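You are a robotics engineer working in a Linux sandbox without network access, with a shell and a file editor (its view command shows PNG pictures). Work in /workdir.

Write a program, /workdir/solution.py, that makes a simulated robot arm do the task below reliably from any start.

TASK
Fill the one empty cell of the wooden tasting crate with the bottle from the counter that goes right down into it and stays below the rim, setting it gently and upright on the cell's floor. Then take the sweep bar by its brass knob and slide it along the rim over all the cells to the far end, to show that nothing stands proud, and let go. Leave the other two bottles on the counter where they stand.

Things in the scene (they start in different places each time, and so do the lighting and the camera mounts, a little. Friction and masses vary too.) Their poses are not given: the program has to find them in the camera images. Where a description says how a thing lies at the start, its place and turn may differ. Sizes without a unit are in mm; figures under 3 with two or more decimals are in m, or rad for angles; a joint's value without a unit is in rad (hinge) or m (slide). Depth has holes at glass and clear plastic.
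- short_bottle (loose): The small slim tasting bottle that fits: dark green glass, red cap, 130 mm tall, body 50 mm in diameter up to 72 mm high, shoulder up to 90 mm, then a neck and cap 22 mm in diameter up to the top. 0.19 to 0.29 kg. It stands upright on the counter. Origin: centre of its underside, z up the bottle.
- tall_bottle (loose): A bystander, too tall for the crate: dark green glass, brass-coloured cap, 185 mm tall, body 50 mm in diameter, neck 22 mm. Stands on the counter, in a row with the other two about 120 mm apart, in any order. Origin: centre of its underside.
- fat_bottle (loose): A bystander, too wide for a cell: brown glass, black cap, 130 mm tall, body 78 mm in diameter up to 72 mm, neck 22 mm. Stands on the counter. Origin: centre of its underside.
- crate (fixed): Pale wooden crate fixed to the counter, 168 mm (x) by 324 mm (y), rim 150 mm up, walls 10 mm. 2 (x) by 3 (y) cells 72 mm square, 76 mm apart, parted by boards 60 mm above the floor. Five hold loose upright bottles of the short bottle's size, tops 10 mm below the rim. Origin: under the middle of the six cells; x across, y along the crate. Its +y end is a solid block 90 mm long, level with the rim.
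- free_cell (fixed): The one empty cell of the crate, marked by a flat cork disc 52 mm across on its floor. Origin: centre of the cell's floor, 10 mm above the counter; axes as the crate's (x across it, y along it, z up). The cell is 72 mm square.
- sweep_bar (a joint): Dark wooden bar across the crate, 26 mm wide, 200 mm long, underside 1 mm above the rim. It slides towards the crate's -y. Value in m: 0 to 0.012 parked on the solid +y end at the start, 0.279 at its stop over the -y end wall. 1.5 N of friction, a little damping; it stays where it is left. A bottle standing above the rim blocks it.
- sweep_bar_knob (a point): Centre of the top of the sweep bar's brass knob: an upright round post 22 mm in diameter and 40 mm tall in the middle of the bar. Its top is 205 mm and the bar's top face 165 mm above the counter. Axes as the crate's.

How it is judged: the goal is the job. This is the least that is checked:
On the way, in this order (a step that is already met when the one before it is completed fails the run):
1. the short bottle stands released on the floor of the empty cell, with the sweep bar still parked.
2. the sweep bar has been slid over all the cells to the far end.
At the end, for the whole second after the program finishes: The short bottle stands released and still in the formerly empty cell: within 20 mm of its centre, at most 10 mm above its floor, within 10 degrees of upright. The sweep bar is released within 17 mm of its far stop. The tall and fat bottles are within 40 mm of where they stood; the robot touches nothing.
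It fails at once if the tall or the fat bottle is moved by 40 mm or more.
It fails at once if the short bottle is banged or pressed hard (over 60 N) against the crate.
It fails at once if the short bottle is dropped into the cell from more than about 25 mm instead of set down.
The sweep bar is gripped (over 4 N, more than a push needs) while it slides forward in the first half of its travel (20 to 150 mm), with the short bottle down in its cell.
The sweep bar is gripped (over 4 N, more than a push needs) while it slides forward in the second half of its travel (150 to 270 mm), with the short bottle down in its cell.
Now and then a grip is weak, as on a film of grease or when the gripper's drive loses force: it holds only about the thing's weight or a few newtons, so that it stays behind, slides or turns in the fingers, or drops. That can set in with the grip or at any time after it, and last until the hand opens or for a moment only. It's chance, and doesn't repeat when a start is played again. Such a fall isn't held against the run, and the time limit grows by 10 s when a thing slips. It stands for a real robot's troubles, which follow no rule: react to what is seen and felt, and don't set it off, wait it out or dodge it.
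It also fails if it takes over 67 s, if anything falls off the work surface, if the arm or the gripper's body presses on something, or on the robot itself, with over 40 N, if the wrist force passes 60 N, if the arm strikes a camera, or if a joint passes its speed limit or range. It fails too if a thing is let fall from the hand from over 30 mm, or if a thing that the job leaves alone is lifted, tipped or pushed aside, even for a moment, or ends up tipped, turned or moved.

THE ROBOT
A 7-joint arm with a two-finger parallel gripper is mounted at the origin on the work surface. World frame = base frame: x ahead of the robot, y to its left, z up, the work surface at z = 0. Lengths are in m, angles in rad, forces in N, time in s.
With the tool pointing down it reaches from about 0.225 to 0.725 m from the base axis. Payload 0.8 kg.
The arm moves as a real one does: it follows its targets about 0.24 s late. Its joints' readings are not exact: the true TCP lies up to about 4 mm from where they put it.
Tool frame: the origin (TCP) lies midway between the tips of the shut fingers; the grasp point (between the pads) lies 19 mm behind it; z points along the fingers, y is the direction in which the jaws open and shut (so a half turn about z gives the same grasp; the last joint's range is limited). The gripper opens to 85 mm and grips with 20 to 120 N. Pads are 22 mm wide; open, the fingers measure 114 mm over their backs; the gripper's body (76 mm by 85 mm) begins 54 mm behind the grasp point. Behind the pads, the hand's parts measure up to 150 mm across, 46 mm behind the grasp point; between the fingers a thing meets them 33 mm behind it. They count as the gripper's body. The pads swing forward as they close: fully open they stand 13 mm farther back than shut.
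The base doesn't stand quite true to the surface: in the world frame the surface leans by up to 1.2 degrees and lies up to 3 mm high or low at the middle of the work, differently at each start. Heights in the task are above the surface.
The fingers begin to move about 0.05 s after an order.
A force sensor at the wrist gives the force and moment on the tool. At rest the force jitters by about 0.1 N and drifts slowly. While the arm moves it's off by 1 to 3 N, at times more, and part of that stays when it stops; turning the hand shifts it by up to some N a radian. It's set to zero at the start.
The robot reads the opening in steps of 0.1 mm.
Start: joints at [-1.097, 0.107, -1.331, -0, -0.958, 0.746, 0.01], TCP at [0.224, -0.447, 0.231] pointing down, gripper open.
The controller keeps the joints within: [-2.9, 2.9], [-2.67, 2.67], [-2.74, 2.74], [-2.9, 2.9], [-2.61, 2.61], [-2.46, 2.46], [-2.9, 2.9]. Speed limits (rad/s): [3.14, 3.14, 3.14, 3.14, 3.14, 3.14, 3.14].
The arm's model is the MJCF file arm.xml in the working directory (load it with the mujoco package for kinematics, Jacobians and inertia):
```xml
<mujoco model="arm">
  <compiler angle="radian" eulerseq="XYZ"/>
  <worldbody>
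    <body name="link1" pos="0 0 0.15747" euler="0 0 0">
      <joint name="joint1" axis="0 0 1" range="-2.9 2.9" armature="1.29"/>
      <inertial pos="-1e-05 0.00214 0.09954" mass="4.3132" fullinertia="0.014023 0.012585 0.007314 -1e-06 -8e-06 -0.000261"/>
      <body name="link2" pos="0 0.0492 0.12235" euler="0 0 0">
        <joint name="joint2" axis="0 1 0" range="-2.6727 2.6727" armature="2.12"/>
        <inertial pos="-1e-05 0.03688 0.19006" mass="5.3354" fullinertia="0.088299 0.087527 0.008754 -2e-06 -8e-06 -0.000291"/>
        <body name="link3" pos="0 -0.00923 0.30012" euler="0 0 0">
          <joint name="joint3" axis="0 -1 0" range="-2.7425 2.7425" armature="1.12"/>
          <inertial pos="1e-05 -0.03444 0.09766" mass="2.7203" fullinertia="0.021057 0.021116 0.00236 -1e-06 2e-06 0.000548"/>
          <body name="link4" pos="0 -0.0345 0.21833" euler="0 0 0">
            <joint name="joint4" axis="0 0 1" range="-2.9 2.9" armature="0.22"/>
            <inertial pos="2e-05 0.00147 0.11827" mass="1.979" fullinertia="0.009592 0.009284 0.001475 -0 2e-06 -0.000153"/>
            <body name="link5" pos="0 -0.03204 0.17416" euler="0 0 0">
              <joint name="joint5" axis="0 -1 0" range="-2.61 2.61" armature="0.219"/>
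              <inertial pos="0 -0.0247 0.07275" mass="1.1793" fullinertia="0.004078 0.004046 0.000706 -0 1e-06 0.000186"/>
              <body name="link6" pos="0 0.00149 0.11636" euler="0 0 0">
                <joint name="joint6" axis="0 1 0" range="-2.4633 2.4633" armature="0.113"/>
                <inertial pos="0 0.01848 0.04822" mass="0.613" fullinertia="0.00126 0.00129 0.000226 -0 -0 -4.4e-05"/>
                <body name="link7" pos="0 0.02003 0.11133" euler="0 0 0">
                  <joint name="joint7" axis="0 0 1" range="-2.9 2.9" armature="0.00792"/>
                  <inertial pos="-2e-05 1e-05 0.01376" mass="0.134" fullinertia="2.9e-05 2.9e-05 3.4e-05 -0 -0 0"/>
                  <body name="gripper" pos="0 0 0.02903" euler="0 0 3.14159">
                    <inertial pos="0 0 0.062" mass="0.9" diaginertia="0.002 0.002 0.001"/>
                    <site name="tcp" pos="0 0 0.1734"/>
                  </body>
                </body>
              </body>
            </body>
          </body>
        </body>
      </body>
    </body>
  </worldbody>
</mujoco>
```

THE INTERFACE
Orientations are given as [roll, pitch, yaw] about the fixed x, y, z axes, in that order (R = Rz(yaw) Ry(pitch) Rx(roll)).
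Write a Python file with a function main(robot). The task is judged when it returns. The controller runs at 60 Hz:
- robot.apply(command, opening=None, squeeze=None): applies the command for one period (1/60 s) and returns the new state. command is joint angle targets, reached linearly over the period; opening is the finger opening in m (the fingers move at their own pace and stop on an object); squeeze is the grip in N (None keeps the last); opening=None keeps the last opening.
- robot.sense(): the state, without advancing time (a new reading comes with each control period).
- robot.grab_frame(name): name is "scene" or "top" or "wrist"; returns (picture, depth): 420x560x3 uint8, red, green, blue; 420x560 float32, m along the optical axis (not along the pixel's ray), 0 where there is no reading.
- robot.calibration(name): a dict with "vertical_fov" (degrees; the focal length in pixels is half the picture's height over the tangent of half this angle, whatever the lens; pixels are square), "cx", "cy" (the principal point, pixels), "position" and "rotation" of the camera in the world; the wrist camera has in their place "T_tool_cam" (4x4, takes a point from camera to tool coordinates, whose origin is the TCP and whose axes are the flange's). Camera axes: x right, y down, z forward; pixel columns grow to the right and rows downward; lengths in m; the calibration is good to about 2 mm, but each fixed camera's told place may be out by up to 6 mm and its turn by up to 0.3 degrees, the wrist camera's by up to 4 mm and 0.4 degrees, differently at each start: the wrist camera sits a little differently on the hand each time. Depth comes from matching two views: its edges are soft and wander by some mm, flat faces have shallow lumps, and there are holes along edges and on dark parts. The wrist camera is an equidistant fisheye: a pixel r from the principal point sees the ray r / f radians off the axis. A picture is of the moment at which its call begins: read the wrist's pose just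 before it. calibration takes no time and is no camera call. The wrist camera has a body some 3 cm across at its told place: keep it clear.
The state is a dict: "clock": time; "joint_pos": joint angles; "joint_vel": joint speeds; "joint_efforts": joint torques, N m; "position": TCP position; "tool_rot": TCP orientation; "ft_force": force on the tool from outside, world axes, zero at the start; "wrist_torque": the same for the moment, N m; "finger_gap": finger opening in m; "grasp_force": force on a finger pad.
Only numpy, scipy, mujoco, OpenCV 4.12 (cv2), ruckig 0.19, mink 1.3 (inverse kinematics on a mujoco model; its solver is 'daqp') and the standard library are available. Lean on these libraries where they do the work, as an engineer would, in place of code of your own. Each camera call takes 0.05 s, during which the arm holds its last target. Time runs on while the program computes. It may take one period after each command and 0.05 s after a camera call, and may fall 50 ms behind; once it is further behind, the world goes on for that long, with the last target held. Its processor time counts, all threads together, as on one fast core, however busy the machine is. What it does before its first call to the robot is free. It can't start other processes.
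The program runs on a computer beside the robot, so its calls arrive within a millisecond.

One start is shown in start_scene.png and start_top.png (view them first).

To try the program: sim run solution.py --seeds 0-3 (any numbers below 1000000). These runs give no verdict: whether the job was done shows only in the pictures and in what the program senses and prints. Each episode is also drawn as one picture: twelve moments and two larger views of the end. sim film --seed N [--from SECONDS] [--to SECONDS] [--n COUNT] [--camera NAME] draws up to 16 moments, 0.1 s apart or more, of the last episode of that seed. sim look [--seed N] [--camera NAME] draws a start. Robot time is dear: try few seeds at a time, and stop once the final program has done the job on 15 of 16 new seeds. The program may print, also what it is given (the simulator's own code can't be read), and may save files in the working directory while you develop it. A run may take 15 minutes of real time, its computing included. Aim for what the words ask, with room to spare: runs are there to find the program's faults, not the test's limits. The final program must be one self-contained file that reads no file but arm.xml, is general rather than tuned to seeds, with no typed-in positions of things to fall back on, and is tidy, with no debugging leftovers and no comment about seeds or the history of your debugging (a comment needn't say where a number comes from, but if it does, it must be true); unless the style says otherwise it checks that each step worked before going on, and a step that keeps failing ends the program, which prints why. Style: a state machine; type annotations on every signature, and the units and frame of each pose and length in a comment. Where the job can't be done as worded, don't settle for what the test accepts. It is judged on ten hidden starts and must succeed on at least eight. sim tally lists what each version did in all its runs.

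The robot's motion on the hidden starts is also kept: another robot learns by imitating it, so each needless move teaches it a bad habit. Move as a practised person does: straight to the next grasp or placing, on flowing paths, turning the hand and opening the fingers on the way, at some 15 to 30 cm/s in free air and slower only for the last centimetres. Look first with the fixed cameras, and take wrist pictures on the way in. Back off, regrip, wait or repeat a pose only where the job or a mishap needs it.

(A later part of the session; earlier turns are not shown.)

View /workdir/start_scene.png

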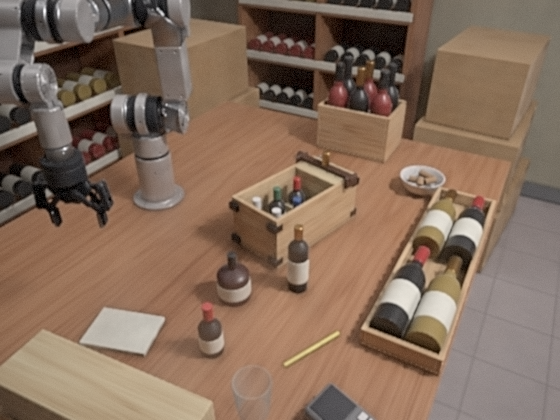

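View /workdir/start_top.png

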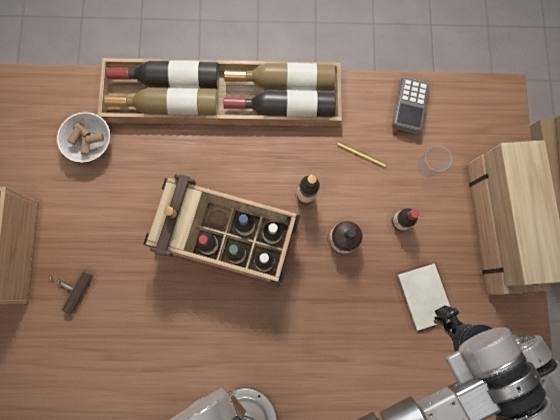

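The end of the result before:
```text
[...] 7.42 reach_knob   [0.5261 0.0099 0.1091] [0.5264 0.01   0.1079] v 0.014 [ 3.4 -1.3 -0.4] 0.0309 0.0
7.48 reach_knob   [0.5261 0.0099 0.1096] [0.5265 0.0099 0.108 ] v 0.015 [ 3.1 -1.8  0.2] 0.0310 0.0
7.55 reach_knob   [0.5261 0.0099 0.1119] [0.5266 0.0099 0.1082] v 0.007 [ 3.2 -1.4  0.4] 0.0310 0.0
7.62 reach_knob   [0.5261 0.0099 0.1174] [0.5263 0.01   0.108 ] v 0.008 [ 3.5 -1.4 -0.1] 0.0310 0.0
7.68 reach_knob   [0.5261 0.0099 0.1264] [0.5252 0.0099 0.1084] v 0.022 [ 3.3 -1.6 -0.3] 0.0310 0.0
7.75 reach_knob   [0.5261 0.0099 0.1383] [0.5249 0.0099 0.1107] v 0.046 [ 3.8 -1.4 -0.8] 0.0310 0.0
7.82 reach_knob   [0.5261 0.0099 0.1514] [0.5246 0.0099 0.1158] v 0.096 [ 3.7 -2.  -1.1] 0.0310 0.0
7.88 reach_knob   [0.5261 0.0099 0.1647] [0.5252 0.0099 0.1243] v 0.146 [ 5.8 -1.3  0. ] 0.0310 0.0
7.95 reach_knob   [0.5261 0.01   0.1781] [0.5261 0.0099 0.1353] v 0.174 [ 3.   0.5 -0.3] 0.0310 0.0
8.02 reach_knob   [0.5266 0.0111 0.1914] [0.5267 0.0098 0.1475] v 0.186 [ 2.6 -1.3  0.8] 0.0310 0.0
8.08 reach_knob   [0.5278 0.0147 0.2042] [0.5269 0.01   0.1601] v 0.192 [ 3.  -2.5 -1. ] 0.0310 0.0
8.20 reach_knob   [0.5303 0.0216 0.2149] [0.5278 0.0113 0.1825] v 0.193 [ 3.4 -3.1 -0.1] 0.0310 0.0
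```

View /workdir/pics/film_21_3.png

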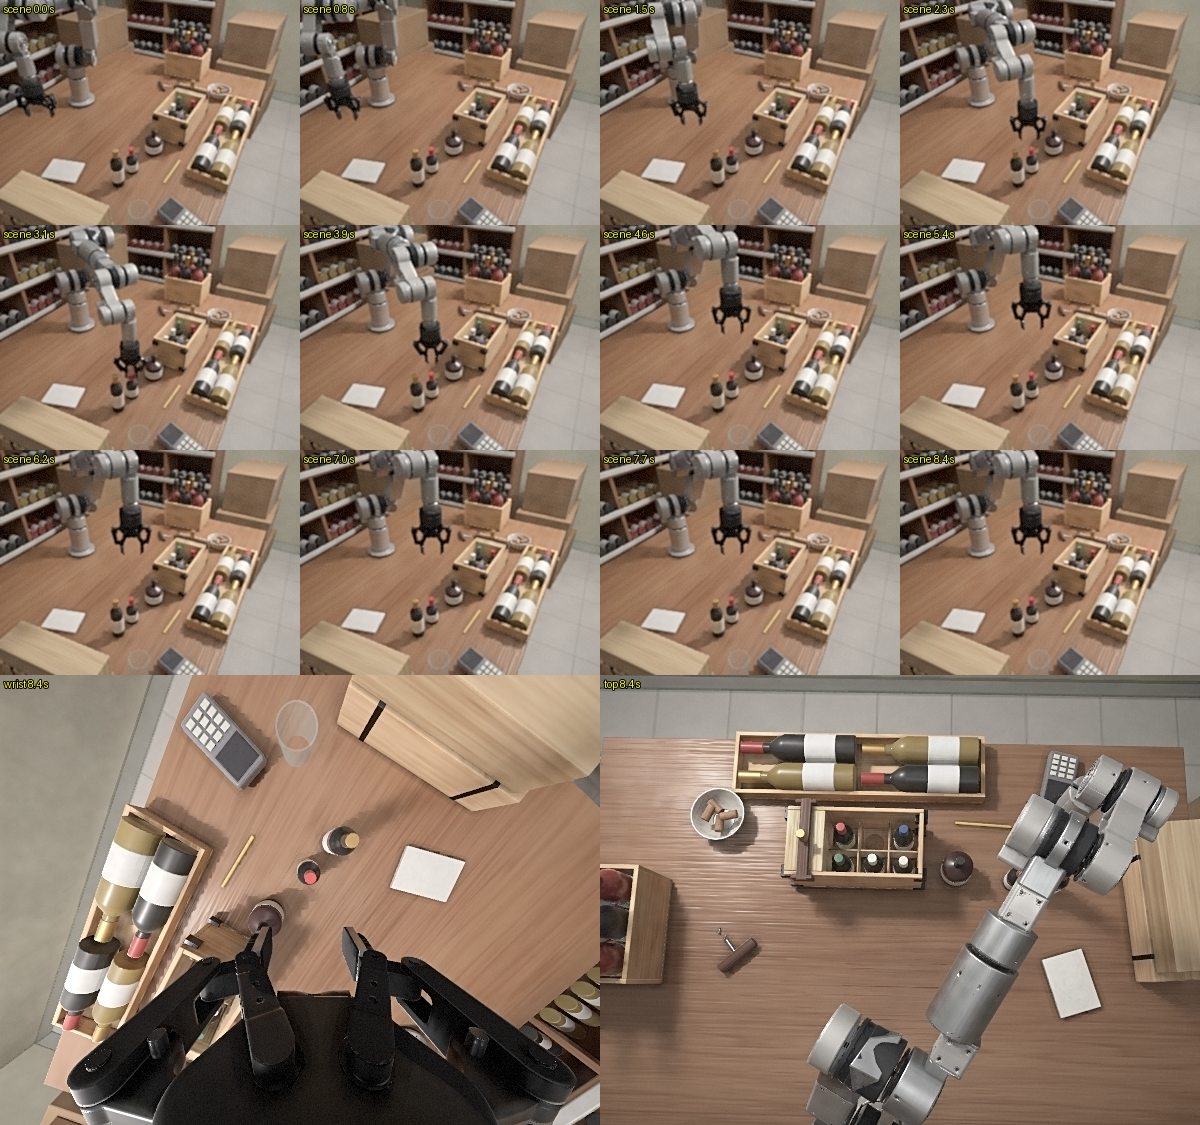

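```bash
cd /workdir; python - <<'E'
s=open('solution.py').read()
def rep(a,b):
    global s
    assert s.count(a)==1,(s.count(a),a)
    s=s.replace(a,b)
rep("from scipy.spatial.transform","from scipy.spatial import KDTree\nfrom scipy.spatial.transform")
rep("""RIM, CELL_FLOOR""","""OUTLINE = np.array([[0.0, 0.0], [0.025, 0.0], [0.025, 0.072], [0.011, 0.090], [0.011, 0.130], [0.0, 0.130]])  # radius, height
RIM, CELL_FLOOR""")
rep("""OPEN_GAP, RELEASE_GAP""","""SEARCH_HEIGHT = 0.32  # m, TCP height for seeking and righting a fallen bottle
SIDE_GRIP = 0.016  # m below its top at which a fallen bottle's neck is taken
OPEN_GAP, RELEASE_GAP""")
rep("BOTTLE_SQUEEZE, KNOB_SQUEEZE = 35.0, 25.0","BOTTLE_SQUEEZE, RIGHTING_SQUEEZE, KNOB_SQUEEZE = 35.0, 70.0, 25.0")
rep("0.28, 0.20, 0.16, 0.008","0.27, 0.20, 0.17, 0.010")
rep("MAX_TRIES = 4","MAX_TRIES = 5")
rep('''class HeightMap:''','''@dataclass
class Bottle:
    top: Array  # m, centre of the cap's top
    axis: Array  # unit vector from the underside to the cap

    @property
    def lean(self) -> float:
        """Angle (rad) from upright."""
        return float(np.arccos(self.axis[2].clip(-1, 1)))

    def distance(self, points: Array) -> Array:
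        """Distance (m) of points from the short bottle's surface."""
        offset = points - self.top
        up = offset @ self.axis
        section = np.c_[length(offset - up[:, None] * self.axis), up + BOTTLE_HEIGHT][:, None] - OUTLINE[:-1]
        edges = np.diff(OUTLINE, axis=0)
        share = ((section * edges).sum(axis=-1) / (edges * edges).sum(axis=-1)).clip(0, 1)
        return length(section - share[..., None] * edges).min(axis=1)


class HeightMap:''')
rep('''# ---------------------------------------------------------------- moving
''','''def refine_bottle(points: Array, guess: Bottle) -> Bottle | None:
    """Fits the short bottle's shape to a wrist view, starting from `guess`."""
    points = points[length(points - (guess.top - 0.06 * guess.axis)) < 0.085]
    points = points[::max(1, len(points) // 3000)]
    points = points[guess.distance(points) < 0.010]
    if len(points) < 100:
        return None
    points = points[::max(1, len(points) // 500)]
    across = np.linalg.svd(guess.axis[None])[2][1:]

    def moved(change: Array) -> Bottle:
        axis = guess.axis + change[3:] @ across
        return Bottle(guess.top + change[:3], axis / length(axis))

    fit = least_squares(lambda change: moved(change).distance(points), np.zeros(5), loss="cauchy",
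                        f_scale=0.001, x_scale=[1, 1, 1, 15, 15], max_nfev=25, ftol=1e-3)
    return moved(fit.x) if np.mean(fit.fun < 0.002) > 0.55 else None


def find_fallen_bottle(points: Array, cap: Array) -> Bottle | None:
    """The short bottle in any attitude, given a point (m) on its cap."""
    points = points[(length(points - cap) < BOTTLE_HEIGHT) & (points[:, 2] > 0.012)]
    if len(points) < 200:
        return None
    sample = points[::max(1, len(points) // 700)]
    axes = [rotation(np.radians([0, lean, heading]))[:, 2] for lean in range(0, 136, 15) for heading in range(0, 360, 12)]
    centre = cap - [0.0, 0.0, 0.008]
    guesses = [Bottle(centre + 0.010 * axis, axis) for axis in axes if centre[2] - 0.11 * axis[2] > -0.005]
    bottle = min(guesses, key=lambda guess: np.minimum(guess.distance(sample), 0.008).sum())
    for _ in range(2):
        bottle = bottle and refine_bottle(points, bottle)
    return bottle


def biggest_patch(red: Array) -> Array | None:
    """Centre (m) of the biggest cap-sized patch among red points."""
    if len(red) == 0:
        return None
    tree = KDTree(red)
    counts = tree.query_ball_point(red, 2 * NECK_RADIUS, return_length=True)
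    if counts.max() < 8:
        return None
    return red[tree.query_ball_point(red[counts.argmax()], 2 * NECK_RADIUS)].mean(axis=0)


# ---------------------------------------------------------------- moving

def box_points(low: tuple[float, ...], high: tuple[float, ...]) -> Array:
    """Points that fill a box (m), at most 15 mm apart."""
    sides = [np.linspace(a, b, int((b - a) / 0.015) + 2) for a, b in zip(low, high)]
    return np.stack(np.meshgrid(*sides), axis=-1).reshape(-1, 3)


# The open hand, in m in the tool frame: fingers, knuckles, body with the wrist, camera.
HAND = np.concatenate([
    box_points((-0.011, -0.042, -0.035), (0.011, -0.028, -0.003)),
    box_points((-0.011, 0.028, -0.035), (0.011, 0.042, -0.003)),
    box_points((-0.020, -0.072, -0.110), (0.020, 0.072, -0.050)),
    box_points((-0.045, -0.045, -0.330), (0.045, 0.045, -0.073)),
    box_points((0.050, -0.025, -0.160), (0.090, 0.015, -0.125))])


def hand_room(pose: Array, below: HeightMap) -> float:
    """The least height (m) of the open hand above what lies beneath it in a hand pose."""
    points = pose[:3] + HAND @ (rotation(pose[3:]) @ DOWN).T
    return float((points[:, 2] - below.at(points)).min())


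def neck_pose(bottle: Bottle, yaw: float, pitch: float) -> Array:
    """The hand pose with the given angles (rad) that has the bottle's neck across the pads."""
    angles = np.array([0.0, pitch, yaw])
    return np.r_[bottle.top - SIDE_GRIP * bottle.axis + 0.013 * (rotation(angles) @ DOWN)[:, 2], angles]

''')
rep('''    red = red[HeightMap(cloud.points).grown(0.015).at(red) < BOTTLE_HEIGHT + 0.02]
    near = length(red[:, None, :2] - red[:, :2]) < 2 * NECK_RADIUS
    if len(red) == 0 or near.sum(axis=1).max() < 8:
        raise Failure("the short bottle is not in view")
    return np.r_[red[near[near.sum(axis=1).argmax()], :2].mean(axis=0), BOTTLE_HEIGHT]
''','''    cap = biggest_patch(red[HeightMap(cloud.points).grown(0.012).at(red) < BOTTLE_HEIGHT + 0.03])
    if cap is None:
        raise Failure("the short bottle is not in view")
    return np.r_[cap[:2], BOTTLE_HEIGHT]
''')
rep('''    def tick(self) -> None:
        if len(self.plan) > 1:
            self.plan = self.plan[1:]
        pose = self.plan[0]
        turn = mink.SO3.from_matrix(self.axes @ rotation(pose[3:]) @ DOWN)
        self.hand_task.set_target(mink.SE3.from_rotation_and_translation(turn, self.axes @ pose[:3] + self.origin))
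        speeds = mink.solve_ik(self.joints, [self.hand_task, self.elbow_task], DT, "daqp", 1e-6, limits=self.limits)
        self.joints.integrate_inplace(speeds, DT)
''','''    def steer(self, joints: mink.Configuration, pose: Array, period: float) -> None:
        """Moves `joints` towards a hand pose, as far as they get in `period` (s)."""
        turn = mink.SO3.from_matrix(self.axes @ rotation(pose[3:]) @ DOWN)
        self.hand_task.set_target(mink.SE3.from_rotation_and_translation(turn, self.axes @ pose[:3] + self.origin))
        speeds = mink.solve_ik(joints, [self.hand_task, self.elbow_task], period, "daqp", 1e-6, limits=self.limits)
        joints.integrate_inplace(speeds, period)

    def can_follow(self, poses: list[Array]) -> bool:
        """Whether the joints can lead the hand from where it is straight through these poses."""
        joints = mink.Configuration(self.joints.model, self.joints.q)
        for start, end in zip([self.plan[0], *poses], poses):
            for pose in np.linspace(start, end, 25):
                self.steer(joints, pose, 0.1)
                wrist = joints.data.body("link6").xpos  # m, world frame
                if length(self.hand_task.compute_error(joints)[:3]) > 0.006 or length(wrist[:2]) < REACH[0]:
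                    return False
        return True

    def tick(self) -> None:
        if len(self.plan) > 1:
            self.plan = self.plan[1:]
        self.steer(self.joints, self.plan[0], DT)
''')
rep('''    def grip(self, squeeze''','''    def firm(self) -> bool:
        """Whether the pads press on a 22 mm post about as hard as ordered."""
        return self.holds() and self.state["grasp_force"] > 0.6 * self.squeeze

    def settle(self, drop: float) -> None:
        """Creeps on downwards, by at most `drop` (m), until the held bottle is felt to stand."""
        rest = self.force
        self.shift(np.array([0.0, 0.0, -drop]), CREEP_SPEED)
        self.run(lambda: not self.holds() or self.force[2] - rest[2] > TOUCH_FORCE)
        self.stay()

    def close_in(self) -> bool:
        """Plays the plan to its end; stops and returns False if the hand lands on something first."""
        rest = self.force
        self.run(lambda: self.within(0.004) or self.force[2] - rest[2] > JAM_FORCE, linger=1.0)
        arrived = self.within(0.004)
        if not arrived:
            self.stay()
        return arrived

    def grip(self, squeeze''')
rep('''        self.run(lambda: self.holds() and self.state["grasp_force"] > 0.7 * squeeze, linger=0.9)
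        return self.holds()
''','''        return self.run(self.firm, linger=0.9)
''')
i=s.index("class State(Enum)")
s=s[:i]+'''class State(Enum):
    REACH_BOTTLE = auto()
    GRASP_BOTTLE = auto()
    CARRY = auto()
    SET_DOWN = auto()
    RELEASE = auto()
    REACH_KNOB = auto()
    GRASP_KNOB = auto()
    SWEEP = auto()
    LET_GO = auto()
    DONE = auto()
    # after a mishap
    PUT_BACK = auto()
    FIND_BOTTLE = auto()
    SEARCH = auto()
    STAND_UP = auto()


class Job:
    """One method for each state; it does the step, checks it and returns the next state."""

    def __init__(self, robot: Any, model: mujoco.MjModel) -> None:
        self.wrist, self.top, self.scene = (Camera(robot, name) for name in ("wrist", "top", "scene"))
        views = {camera: camera.grab_world() for camera in (self.top, self.scene)}
        self.planes = {camera: fit_counter(view.points) for camera, view in views.items()}
        self.arm = Arm(robot, model, np.mean(list(self.planes.values()), axis=0))
        self.home = self.arm.goal  # hand pose from which the arm hides nothing
        cloud = self.levelled(self.top, views[self.top])
        self.crate = find_crate(cloud.points)
        self.cell = find_free_cell(cloud.points, self.crate)  # m, crate frame
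        self.cap = find_short_bottle(cloud, self.crate)  # m, centre of the standing short bottle's top
        others = cloud.where((length(cloud.points[:, :2] - self.cap[:2]) > BODY_RADIUS + 0.012)
                             & (length(cloud.points[:, :2] - self.home[:2]) > 0.10)
                             & (cloud.points[:, 2] > 0.02) & (cloud.points[:, 2] < CLEAR_HEIGHT))
        self.obstacles, self.other_reds = others.points, others.red()  # m
        self.under_bottle = HeightMap(self.obstacles).grown(BODY_RADIUS + 0.02)
        self.held_cap = np.zeros(3)  # m, the held bottle's top from the TCP, as the wrist camera sees it
        self.held_pitch = 0.0  # rad, the hand's pitch at which the held bottle hangs upright
        self.jaw_bias = 0.0  # m, the tool y at which the wrist camera sees a thing that is centred in the jaws
        self.bar_y = BAR_STOP_Y + BAR_TRAVEL - 0.006  # m, crate frame
        self.fallen: Bottle | None = None

    def run(self) -> None:
        state = State.REACH_BOTTLE
        tries = dict.fromkeys(State, 0)
        while state is not State.DONE:
            tries[state] += 1
            if tries[state] > MAX_TRIES:
                raise Failure(f"{state.name} was tried {MAX_TRIES} times without getting the job done")
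            state = getattr(self, state.name.lower())()

    def mishap(self, reason: str, state: State) -> State:
        print(f"{self.arm.state['clock']:.1f} s: {reason}; going on with {state.name}")
        return state

    # ---- helpers

    def levelled(self, camera: Camera, cloud: Cloud) -> Cloud:
        """A fixed camera's world-frame cloud in the counter frame."""
        axes, origin = counter_frame(self.planes[camera])
        return Cloud((cloud.points - origin) @ axes, cloud.colours)

    def look(self) -> Cloud:
        """A wrist picture."""
        arm, mount = self.arm, self.wrist.calibration["T_tool_cam"]
        arm.state = arm.robot.sense()
        place = mount[:3, 3] - [0.0, self.jaw_bias, 0.0]  # m, tool frame
        return self.wrist.grab(arm.turn @ mount[:3, :3], arm.position + arm.turn @ place)

    def sight_cell(self) -> bool:
        """Measures the held bottle and the crate in one wrist picture, in which the camera's errors cancel."""
        arm, points = self.arm, self.look().points
        crate = refine_crate(points, self.crate)
        self.crate = crate or self.crate
        cap = find_post_top(points, arm.position + [0.0, 0.0, 0.016], 0.008, 0.018)
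        guess = arm.position + self.held_cap if cap is None else cap
        bottle = refine_bottle(points, Bottle(guess, np.array([0.0, 0.0, 1.0])))
        if bottle is not None:
            swing = float(np.arcsin(spin(bottle.axis[:2], -arm.pose[5])[0]))  # rad, about the jaws' axis
            self.held_pitch = arm.pose[4] - swing if abs(swing) > 0.035 else self.held_pitch
            cap = bottle.top if cap is None else cap
        if cap is not None:
            self.held_cap = cap - arm.position
        return cap is not None and crate is not None

    def seated_cap(self) -> Array:
        """Where the bottle's top (m) is to end up."""
        inward = END_CELL_SHIFT * np.sign(self.cell[1])
        return self.crate.point(self.cell[0], self.cell[1] - inward, CELL_FLOOR + BOTTLE_HEIGHT)

    def seat(self) -> Array:
        """The TCP position (m) at which the held bottle stands in the cell."""
        return self.seated_cap() - self.held_cap

    def bottle_in_cell(self, cloud: Cloud) -> bool:
        return find_post_top(cloud.points, self.seated_cap(), 0.018, 0.008) is not None

    def grasp_yaw(self) -> float:
        """The hand's yaw (rad) that keeps the knuckles off the bottle's neighbours with the least turning."""
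        near = self.obstacles[(self.obstacles[:, 2] > 0.10) & (length(self.obstacles[:, :2] - self.cap[:2]) < 0.13)]
        natural = (self.arm.goal[5] + nearest_jaw_yaw(self.crate.yaw, 0.0)) / 2

        def cost(yaw: float) -> float:
            room = box_distance(spin(near[:, :2] - self.cap[:2], -yaw), np.array([0.020, 0.075]))  # m
            return 0.01 * abs(yaw - natural) - room.min(initial=0.025)

        return min(natural + np.radians(np.arange(-90, 91, 5)), key=cost)

    def approach(self, point: Array, yaw: float) -> None:
        """Plans the empty hand's way up, across and down to a TCP position (m) and yaw (rad)."""
        arm, start = self.arm, self.arm.goal
        if length(start[:2] - point[:2]) < 0.012 and start[2] < CLEAR_HEIGHT and abs(start[4]) < 0.01:
            arm.go_to(point, VERTICAL_SPEED)
            return
        arm.go_to_height(max(CLEAR_HEIGHT, start[2]))
        arm.go_over(point, yaw, above_or_over(KNOB_TOP - 0.008, start, 0.003))
        over = above_or_over(KNOB_TOP + 0.012, point, 0.012)
        arm.go_to_height(point[2], lambda poses: over(poses) & (abs(poses[:, 4]) < 0.1))

    # ---- the bottle

    def reach_bottle(self) -> State:
        arm, grasp = self.arm, np.array([0.0, 0.0, -NECK_DEPTH])
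        arm.opening = OPEN_GAP
        self.approach(self.cap + grasp, self.grasp_yaw())
        sighted = False
        for distance in (0.135, 0.085):  # m still to go at each wrist picture
            arm.run(lambda: arm.within(distance))
            cap = find_post_top(self.look().points, self.cap, 0.02, 0.014)
            if cap is not None:
                self.cap, sighted = cap, True
                arm.go_to(cap + grasp, 0.05)
        if not sighted:
            arm.halt()
            return self.mishap("the cap is not where it was seen", State.SEARCH)
        if not arm.close_in():
            return self.mishap("the fingers did not get down around the neck", State.SEARCH)
        return State.GRASP_BOTTLE

    def grasp_bottle(self) -> State:
        if not self.arm.grip(BOTTLE_SQUEEZE):
            return self.mishap("the fingers have no firm hold of the neck", State.FIND_BOTTLE)
        self.held_cap, self.held_pitch = np.array([0.0, 0.0, NECK_DEPTH]), 0.0
        return State.CARRY

    def carry(self) -> State:
        arm, start, seat = self.arm, self.arm.goal, self.seat()
        hang = BOTTLE_HEIGHT - self.held_cap[2]  # m from the TCP down to the bottle's underside
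        height = max(self.under_bottle.at(np.linspace(start[:3], seat, 80)).max(), RIM) + hang + 0.035

        def free(poses: Array) -> Array:
            needed = np.clip(self.under_bottle.at(poses) + hang + 0.025, start[2] + 0.05, height - 0.005)
            return (poses[:, 2] > needed) | (length(poses[:, :2] - start[:2]) < 0.002)

        arm.go_to_height(height)
        arm.go_over(seat, nearest_jaw_yaw(self.crate.yaw, 0.0), free, self.held_pitch)
        arm.go_to_height(RIM + hang + 0.025, above_or_over(height - 0.005, seat, 0.04))
        if self.crate.gap_to(start[:3]) > 0:
            arm.run(lambda: not arm.firm() or arm.position[2] > start[2] + 0.04)
            if not arm.firm():
                return self.mishap("the grip went weak at the lift", State.PUT_BACK)
        for distance in (0.05, 0.015, 0.002):  # m still to go at each wrist picture, until one serves
            arm.run(lambda: not arm.holds()
                    or (length(arm.position[:2] - seat[:2]) < distance and arm.position[2] > RIM + hang))
            if not arm.holds():
                arm.halt()
                return self.mishap("the bottle slipped out of the fingers", State.FIND_BOTTLE)
            if self.sight_cell():
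                return State.SET_DOWN
        raise Failure("the wrist camera cannot make out the crate and the held bottle")

    def set_down(self) -> State:
        arm, seat, rest = self.arm, self.seat(), self.arm.force
        hover = np.array([0.0, 0.0, 0.001])  # m

        def trouble() -> bool:
            return not arm.holds() or arm.force[2] - rest[2] > JAM_FORCE

        arm.go_over(seat, arm.goal[5], pitch=self.held_pitch)
        arm.go_to_height(seat[2] + hover[2], above_or_over(seat[2] + RIM - CELL_FLOOR + 0.010, seat, 0.004), 0.15)
        arm.run(lambda: trouble() or arm.position[2] < seat[2] + 0.105)
        if not trouble():
            self.sight_cell()
            arm.shift(np.r_[self.seat() + hover, 0.0, self.held_pitch, arm.goal[5]] - arm.goal, 0.05)
            arm.run(lambda: trouble() or arm.within(0.008))
        if trouble():
            arm.stay()
        else:
            arm.settle(0.010)
        if not arm.holds():
            return self.mishap("the bottle slipped out of the fingers", State.FIND_BOTTLE)
        self.sight_cell()
        if arm.position[2] - self.seat()[2] > 0.006:
            return self.mishap("the bottle met something above the cell's floor", State.CARRY)
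        self.jaw_bias += float(self.held_cap @ arm.turn[:, 1])
        return State.RELEASE

    def release(self) -> State:
        if not self.arm.open_to(RELEASE_GAP):
            raise Failure("the fingers do not open in the cell")
        return State.REACH_KNOB

    # ---- the bar

    def reach_knob(self) -> State:
        arm, grasp = self.arm, np.array([0.0, 0.0, -KNOB_DEPTH])
        expected = self.crate.point(0.0, self.bar_y, KNOB_TOP)
        leaving_cell = arm.position[2] < RIM
        self.approach(expected + grasp, nearest_jaw_yaw(self.crate.yaw, 0.0))
        arm.run(lambda: arm.position[2] > RIM + 0.012)
        arm.opening = OPEN_GAP
        if leaving_cell and not self.bottle_in_cell(self.look()):
            arm.halt()
            return self.mishap("the bottle is not standing in the cell", State.SEARCH)
        arm.run(lambda: length(arm.position[:2] - expected[:2]) < 0.018)
        points = self.look().points
        knob = find_post_top(points, expected, 0.025, 0.012)
        if knob is None:
            arm.halt()
            arm.go_to_height(CLEAR_HEIGHT + 0.01)
            return self.mishap("the knob was not made out", State.REACH_KNOB)
        self.crate = refine_crate(points, self.crate) or self.crate
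        self.bar_y = self.crate.inside(knob)[1]
        arm.go_to(knob + grasp, 0.05)
        if not arm.close_in():
            arm.go_to_height(CLEAR_HEIGHT + 0.01)
            return self.mishap("the fingers did not get down around the knob", State.REACH_KNOB)
        return State.GRASP_KNOB

    def grasp_knob(self) -> State:
        if not self.arm.grip(KNOB_SQUEEZE):
            self.arm.open_to(OPEN_GAP)
            return self.mishap("the fingers have no firm hold of the knob", State.REACH_KNOB)
        return State.SWEEP

    def sweep(self) -> State:
        arm, rest = self.arm, self.arm.force
        along = np.r_[spin(np.array([0.0, -1.0]), self.crate.yaw), 0.0]

        def to_go(position: Array) -> float:
            """The way (m) from a TCP position to the bar's stop."""
            return float(self.crate.inside(position)[1] - BAR_STOP_Y)

        def blocked() -> bool:
            return bool((rest - arm.force) @ along > JAM_FORCE)

        def yield_and_check() -> bool:
            """Gives way to force across the rail; True once the stroke is over, for better or worse."""
            push = arm.force - rest
            aside = push - along * (push @ along)
            arm.plan = arm.plan + np.r_[(aside - aside.clip(-4.0, 4.0)) * 0.0004 * DT, 0, 0, 0]  # 0.4 mm/s per N
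            return blocked() or not arm.firm() or to_go(arm.position) < 0.0005

        arm.shift(along * (to_go(arm.goal[:3]) + 0.002), SWEEP_SPEED)
        arm.run(yield_and_check)
        if blocked():
            arm.stay()
            if to_go(arm.position) > 0.008:
                arm.open_to(OPEN_GAP)
                raise Failure(f"the bar is blocked {to_go(arm.position) * 1000:.0f} mm short of its stop")
        if to_go(arm.position) > 0.008:
            arm.halt()
            arm.run(linger=LAG)
            self.bar_y = BAR_STOP_Y + to_go(arm.goal[:3])
            if arm.firm():
                return self.mishap("the grip on the knob faltered", State.SWEEP)
            arm.open_to(RELEASE_GAP)
            return self.mishap("the grip on the knob went weak", State.GRASP_KNOB)
        self.bar_y = BAR_STOP_Y
        return State.LET_GO

    def let_go(self) -> State:
        arm = self.arm
        arm.opening = OPEN_GAP
        if not arm.run(lambda: arm.state["finger_gap"] > RELEASE_GAP, linger=1.0):
            raise Failure("the fingers do not let go of the knob")
        arm.go_to_height(CLEAR_HEIGHT + 0.01)
        arm.run(lambda: arm.within(0.003))
        points = self.look().points
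        self.crate = refine_crate(points, self.crate) or self.crate
        knob = find_post_top(points, self.crate.point(0.0, BAR_STOP_Y, KNOB_TOP), 0.025, 0.012)
        if knob is None or self.crate.inside(knob)[1] - BAR_STOP_Y > 0.008:
            return self.mishap("the bar is not seen at its stop", State.REACH_KNOB)
        return State.DONE

    # ---- after a mishap

    def put_back(self) -> State:
        """Returns a slipping bottle to the counter, so that the fingers can take a fresh hold."""
        arm, rest = self.arm, self.arm.force
        arm.stay()
        arm.go_to(self.cap - [0.0, 0.0, NECK_DEPTH], 0.08)
        arm.run(lambda: not arm.holds() or arm.force[2] - rest[2] > 2 * TOUCH_FORCE, linger=1.5 * LAG)
        arm.stay()
        return State.FIND_BOTTLE

    def find_bottle(self) -> State:
        """Opens the fingers and looks in the two likely places."""
        arm = self.arm
        in_crate = self.crate.gap_to(arm.position) < 0 and arm.position[2] < RIM + 0.05
        arm.open_to(RELEASE_GAP if in_crate else RELEASE_GAP + 0.01)
        cloud = self.look()
        if self.bottle_in_cell(cloud):
            return State.REACH_KNOB
        cap = find_post_top(cloud.points, self.cap, 0.02, 0.008)
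        if cap is None:
            return State.SEARCH
        self.cap = cap
        return State.REACH_BOTTLE

    def stray_cap(self, clouds: list[Cloud]) -> Array | None:
        """A point (m) on the red cap that belongs to none of the other bottles."""
        red = np.concatenate([cloud.red() for cloud in clouds])
        red = red[(red[:, 2] > 0.008) & (red[:, 2] < 0.24) & (red[:, 0] > 0) & (length(red[:, :2]) < REACH[1] + 0.03)]
        if len(self.other_reds):
            red = red[KDTree(self.other_reds).query(red)[0] > 0.028]
        return biggest_patch(red[::max(1, len(red) // 800)])

    def search(self) -> State:
        """Finds the bottle with all three cameras, then measures it from above once it lies still."""
        arm = self.arm
        arm.go_to_height(SEARCH_HEIGHT)
        arm.run(linger=LAG)
        arm.opening = OPEN_GAP
        cloud = self.look()
        if self.bottle_in_cell(cloud):
            return State.REACH_KNOB
        cap = self.stray_cap([cloud] + [self.levelled(camera, camera.grab_world()) for camera in self.planes])
        if cap is None:
            arm.go_over((arm.goal + self.home) / 2, self.home[5])
            return self.mishap("the bottle is not in view", State.SEARCH)
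        for _ in range(12):
            if length(arm.goal[:2] - cap[:2]) > 0.08:
                arm.go_over(cap * min(1.0, (REACH[1] - 0.05) / length(cap[:2])), np.arctan2(cap[1], cap[0]))
            arm.run()
            cloud, before = self.look(), cap
            cap = self.stray_cap([cloud])
            if cap is None or length(cap - before) < 0.002:
                break
        bottle = None if cap is None else find_fallen_bottle(cloud.points, cap)
        if bottle is None:
            arm.go_over(arm.goal, arm.goal[5] - np.sign(arm.goal[5]) * np.pi / 3)
            return self.mishap("the bottle was not made out", State.SEARCH)
        if bottle.lean < 0.12 and bottle.top[2] < BOTTLE_HEIGHT + 0.02:
            self.cap = bottle.top
            return State.REACH_KNOB if self.bottle_in_cell(cloud) else State.REACH_BOTTLE
        self.fallen = bottle
        return self.mishap("the bottle has fallen over", State.STAND_UP)

    def righting_poses(self, bottle: Bottle) -> tuple[Array, Array]:
        """Hand poses in which to take a fallen bottle by the neck, and to stand it on a free spot."""
        arm, points = self.arm, self.look().points
        points = points[(points[:, 2] < CLEAR_HEIGHT) & (length(points - bottle.top) < 0.2)][::3]
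        points = points[bottle.distance(points) > 0.012]
        points = points[KDTree(points).query_ball_point(points, 0.005, return_length=True) > 6]  # no stray readings
        around, elsewhere = HeightMap(points), HeightMap(self.obstacles).grown(0.02)
        heading = np.arctan2(bottle.axis[1], bottle.axis[0])
        closest = nearest_jaw_yaw(heading, np.arctan2(bottle.top[1], bottle.top[0]))
        side = np.sign(np.cos(closest - heading))
        picks = [(neck_pose(bottle, yaw, sign * (bottle.lean - slant)), -sign * slant)
                 for slant in np.minimum(np.radians([50, 65, 80, 90]), bottle.lean)
                 for yaw, sign in ((closest, side), (closest - np.pi * np.sign(closest), -side))]
        picks.sort(key=lambda pick: -min(round(hand_room(pick[0], around), 3), 0.004))

        crowded = HeightMap(self.obstacles).grown(0.085)
        spots = box_points((0.3, -0.3, BOTTLE_HEIGHT), (0.6, 0.3, BOTTLE_HEIGHT))[::6]
        spots = spots[(crowded.at(spots) == 0) & (length(spots[:, :2]) < 0.6)]
        spots = spots[np.argsort(length(spots - bottle.top))][:60:4]

        def raised(pose: Array) -> Array:
            return np.r_[pose[:2], SEARCH_HEIGHT, pose[3:]]

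        for pick, pitch in picks:
            if hand_room(pick, around) < -0.01 or not arm.can_follow([raised(pick), pick]):
                continue
            for spot in spots:
                for turn in np.radians([0, 30, -30, 60, -60, 90, -90, 120, -120]):
                    put = neck_pose(Bottle(spot, np.array([0.0, 0.0, 1.0])), pick[5] + turn, pitch)
                    if hand_room(put, elsewhere) > 0.03 and arm.can_follow([raised(pick), raised(put), put]):
                        return pick, put
        raise Failure("the fallen bottle lies where the hand cannot take it")

    def stand_up(self) -> State:
        """Takes the fallen bottle by the neck with a slanting hand, rights it and stands it on the counter."""
        arm = self.arm
        pick, put = self.righting_poses(self.fallen)
        arm.go_over(pick, pick[5], pitch=pick[4])
        arm.go_to_height(pick[2], lambda poses: length(poses[:, 3:] - pick[3:]) + length(poses[:, :2] - pick[:2]) < 0.05)
        if not (arm.close_in() and arm.grip(RIGHTING_SQUEEZE)):
            arm.open_to(OPEN_GAP)
            return self.mishap("the fallen bottle was missed", State.SEARCH)
        arm.go_to_height(SEARCH_HEIGHT + 0.02)
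        arm.go_over(put, put[5], above_or_over(SEARCH_HEIGHT - 0.04, pick, 0.002), put[4])
        arm.go_to_height(put[2] + 0.008, above_or_over(SEARCH_HEIGHT, put, 0.005), 0.15)
        arm.run(lambda: not arm.holds() or len(arm.plan) == 1)
        if not arm.holds():
            arm.halt()
            return self.mishap("the bottle slipped out of the fingers", State.SEARCH)
        if arm.close_in():
            arm.settle(0.02)
        arm.open_to(OPEN_GAP)
        self.cap = np.r_[put[:2] - 0.013 * arm.turn[:2, 2], BOTTLE_HEIGHT]
        return State.REACH_BOTTLE


def main(robot: Any) -> None:
    cv2.setNumThreads(1)
    model = mujoco.MjModel.from_xml_path("arm.xml")
    try:
        Job(robot, model).run()
        print("The bottle stands in its cell and the bar is at the far end.")
    except Failure as failure:
        print(f"Stopped: {failure}.")
'''
open('solution.py','w').write(s)
E
cat > dev/p4.py <<'E'
import sys,pickle,time,glob; sys.path[:0]=['.']
from solution import *
np.set_printoptions(precision=4,suppress=True,linewidth=150)
for f in sorted(glob.glob('dev/log_*')):
    L,P=pickle.load(open(f,'rb'));T=np.array([r[0] for _,r in L])
    for st,n,cl,tu,pl,pts,col in P[2:]:
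        if st not in('carry','set_down'):continue
        r=L[np.searchsorted(T,cl-.055)][1];pos=r[7:10]
        cap=find_post_top(pts,pos+[0,0,.016],.008,.018);t=time.time();b=refine_bottle(pts,Bottle(cap,np.array([0,0,1.])))
        print(f,st,cap-pos,b and (b.top-cap,np.degrees(spin(b.axis[:2],-r[6])).round(1)),round(time.time()-t,3))
E
python dev/p4.py; python dev/off.py | head -8
```

```text
dev/log_26493.pkl carry [-0.0003  0.0015  0.0243] (array([-0.0016,  0.0001,  0.0003]), array([-0.4, -0.1])) 0.024
dev/log_26493.pkl set_down [-0.0006  0.0013  0.0242] (array([-0.0014,  0.0003,  0.0004]), array([-0.2,  0.3])) 0.018
dev/log_28689.pkl carry [-0.0004  0.0002  0.0118] (array([-0.0017,  0.0012,  0.0006]), array([-0.3,  0. ])) 0.019
dev/log_28689.pkl set_down [-0.0002  0.      0.0118] (array([-0.0017,  0.0011,  0.0005]), array([-0.2, -0.1])) 0.021
dev/log_29041.pkl carry [-0.0009 -0.0006  0.0241] (array([-0.0009,  0.0004,  0.0004]), array([-0.3, -0.2])) 0.016
dev/log_29041.pkl set_down [-0.0003 -0.0008  0.0241] (array([-0.0014,  0.0002,  0.0004]), array([-0.3, -0.3])) 0.017
dev/log_29617.pkl carry [-0.0007  0.0008  0.0238] (array([-0.0012,  0.0008,  0.0005]), array([-1. ,  0.3])) 0.021
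dev/log_29617.pkl set_down [-0.0004  0.0006  0.0238] (array([-0.0014,  0.0007,  0.0005]), array([-0.2,  0.2])) 0.02
dev/log_29793.pkl carry [-0.0002 -0.0005  0.0192] (array([-0.0018,  0.0005,  0.0006]), array([-0.4, -0.9])) 0.016
dev/log_29793.pkl set_down [-0.0003 -0.0006  0.0193] (array([-0.0015,  0.0009,  0.0007]), array([-0.3, -0.3])) 0.016
dev/log_30124.pkl carry [-0.0005  0.0031  0.02  ] (array([-0.0018,  0.0001,  0.0007]), array([-0.8,  1.2])) 0.018
dev/log_30124.pkl set_down [-0.0006  0.0031  0.0154] (array([-0.002 , -0.0007,  0.0005]), array([-0.4, -0.4])) 0.018
dev/log_32083.pkl carry [0.0003 0.0019 0.0243] (array([-0.0019,  0.0004,  0.0006]), array([-0.3,  0.8])) 0.017
dev/log_32083.pkl set_down [-0.0003  0.002   0.0242] (array([-0.0013,  0.0003,  0.0004]), array([-0.2,  0.8])) 0.019
dev/log_33438.pkl carry [0.0001 0.0032 0.0241] (array([-0.0015,  0.0006,  0.0006]), array([-0.9,  0.6])) 0.017
dev/log_33438.pkl set_down [-0.0002  0.003   0.0241] (array([-0.0013,  0.0004,  0.0004]), array([-0.5,  0.6])) 0.017
dev/log_33531.pkl carry [ 0.0003 -0.0009  0.024 ] (array([-0.002 ,  0.0008,  0.0004]), array([-0.9, -0.1])) 0.02
dev/log_33531.pkl set_down [ 0.0004 -0.0006  0.024 ] (array([-0.0019,  0.0004,  0.0005]), array([-0.3, -0.2])) 0.016
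cabae8 Crate(origin=array([0.5392, 0.0367, 0.    ]), yaw=np.float64(-0.4886921905584123)) [0.038 0.076] [ 0.4508 -0.3426  0.13  ] -0.8 0.24
2c495f Crate(origin=array([0.4963, 0.1915, 0.    ]), yaw=np.float64(0.4188790204786391)) [-0.038  0.   ] [ 0.5447 -0.0365  0.13  ] -0.34 0.22
78cfbd Crate(origin=array([0.4697, 0.0355, 0.    ]), yaw=np.float64(-0.4188790204786391)) [ 0.038 -0.076] [ 0.5841 -0.3118  0.13  ] -0.76 0.21
f8e723 Crate(origin=array([0.624, 0.032, 0.   ]), yaw=np.float64(0.0)) [0.038 0.   ] [ 0.5646 -0.3296  0.13  ] -1.08 0.24
d214ea Crate(origin=array([0.5677, 0.0749, 0.    ]), yaw=np.float64(-0.20943951023931956)) [-0.038 -0.076] [ 0.4999 -0.2734  0.13  ] -0.83 0.22
021b97 Crate(origin=array([0.5308, 0.1941, 0.    ]), yaw=np.float64(0.06981317007977318)) [0.038 0.   ] [ 0.4637 -0.1465  0.13  ] -1.04 0.27
a684d2 Crate(origin=array([0.4624, 0.0564, 0.    ]), yaw=np.float64(-0.13962634015954636)) [-0.038  0.   ] [ 0.4302 -0.3086  0.13  ] -0.62 0.2
8ae249 Crate(origin=array([0.5488, 0.2541, 0.    ]), yaw=np.float64(0.06981317007977318)) [-0.038  0.   ] [ 0.4302 -0.3495  0.13  ] -0.52 0.21
```

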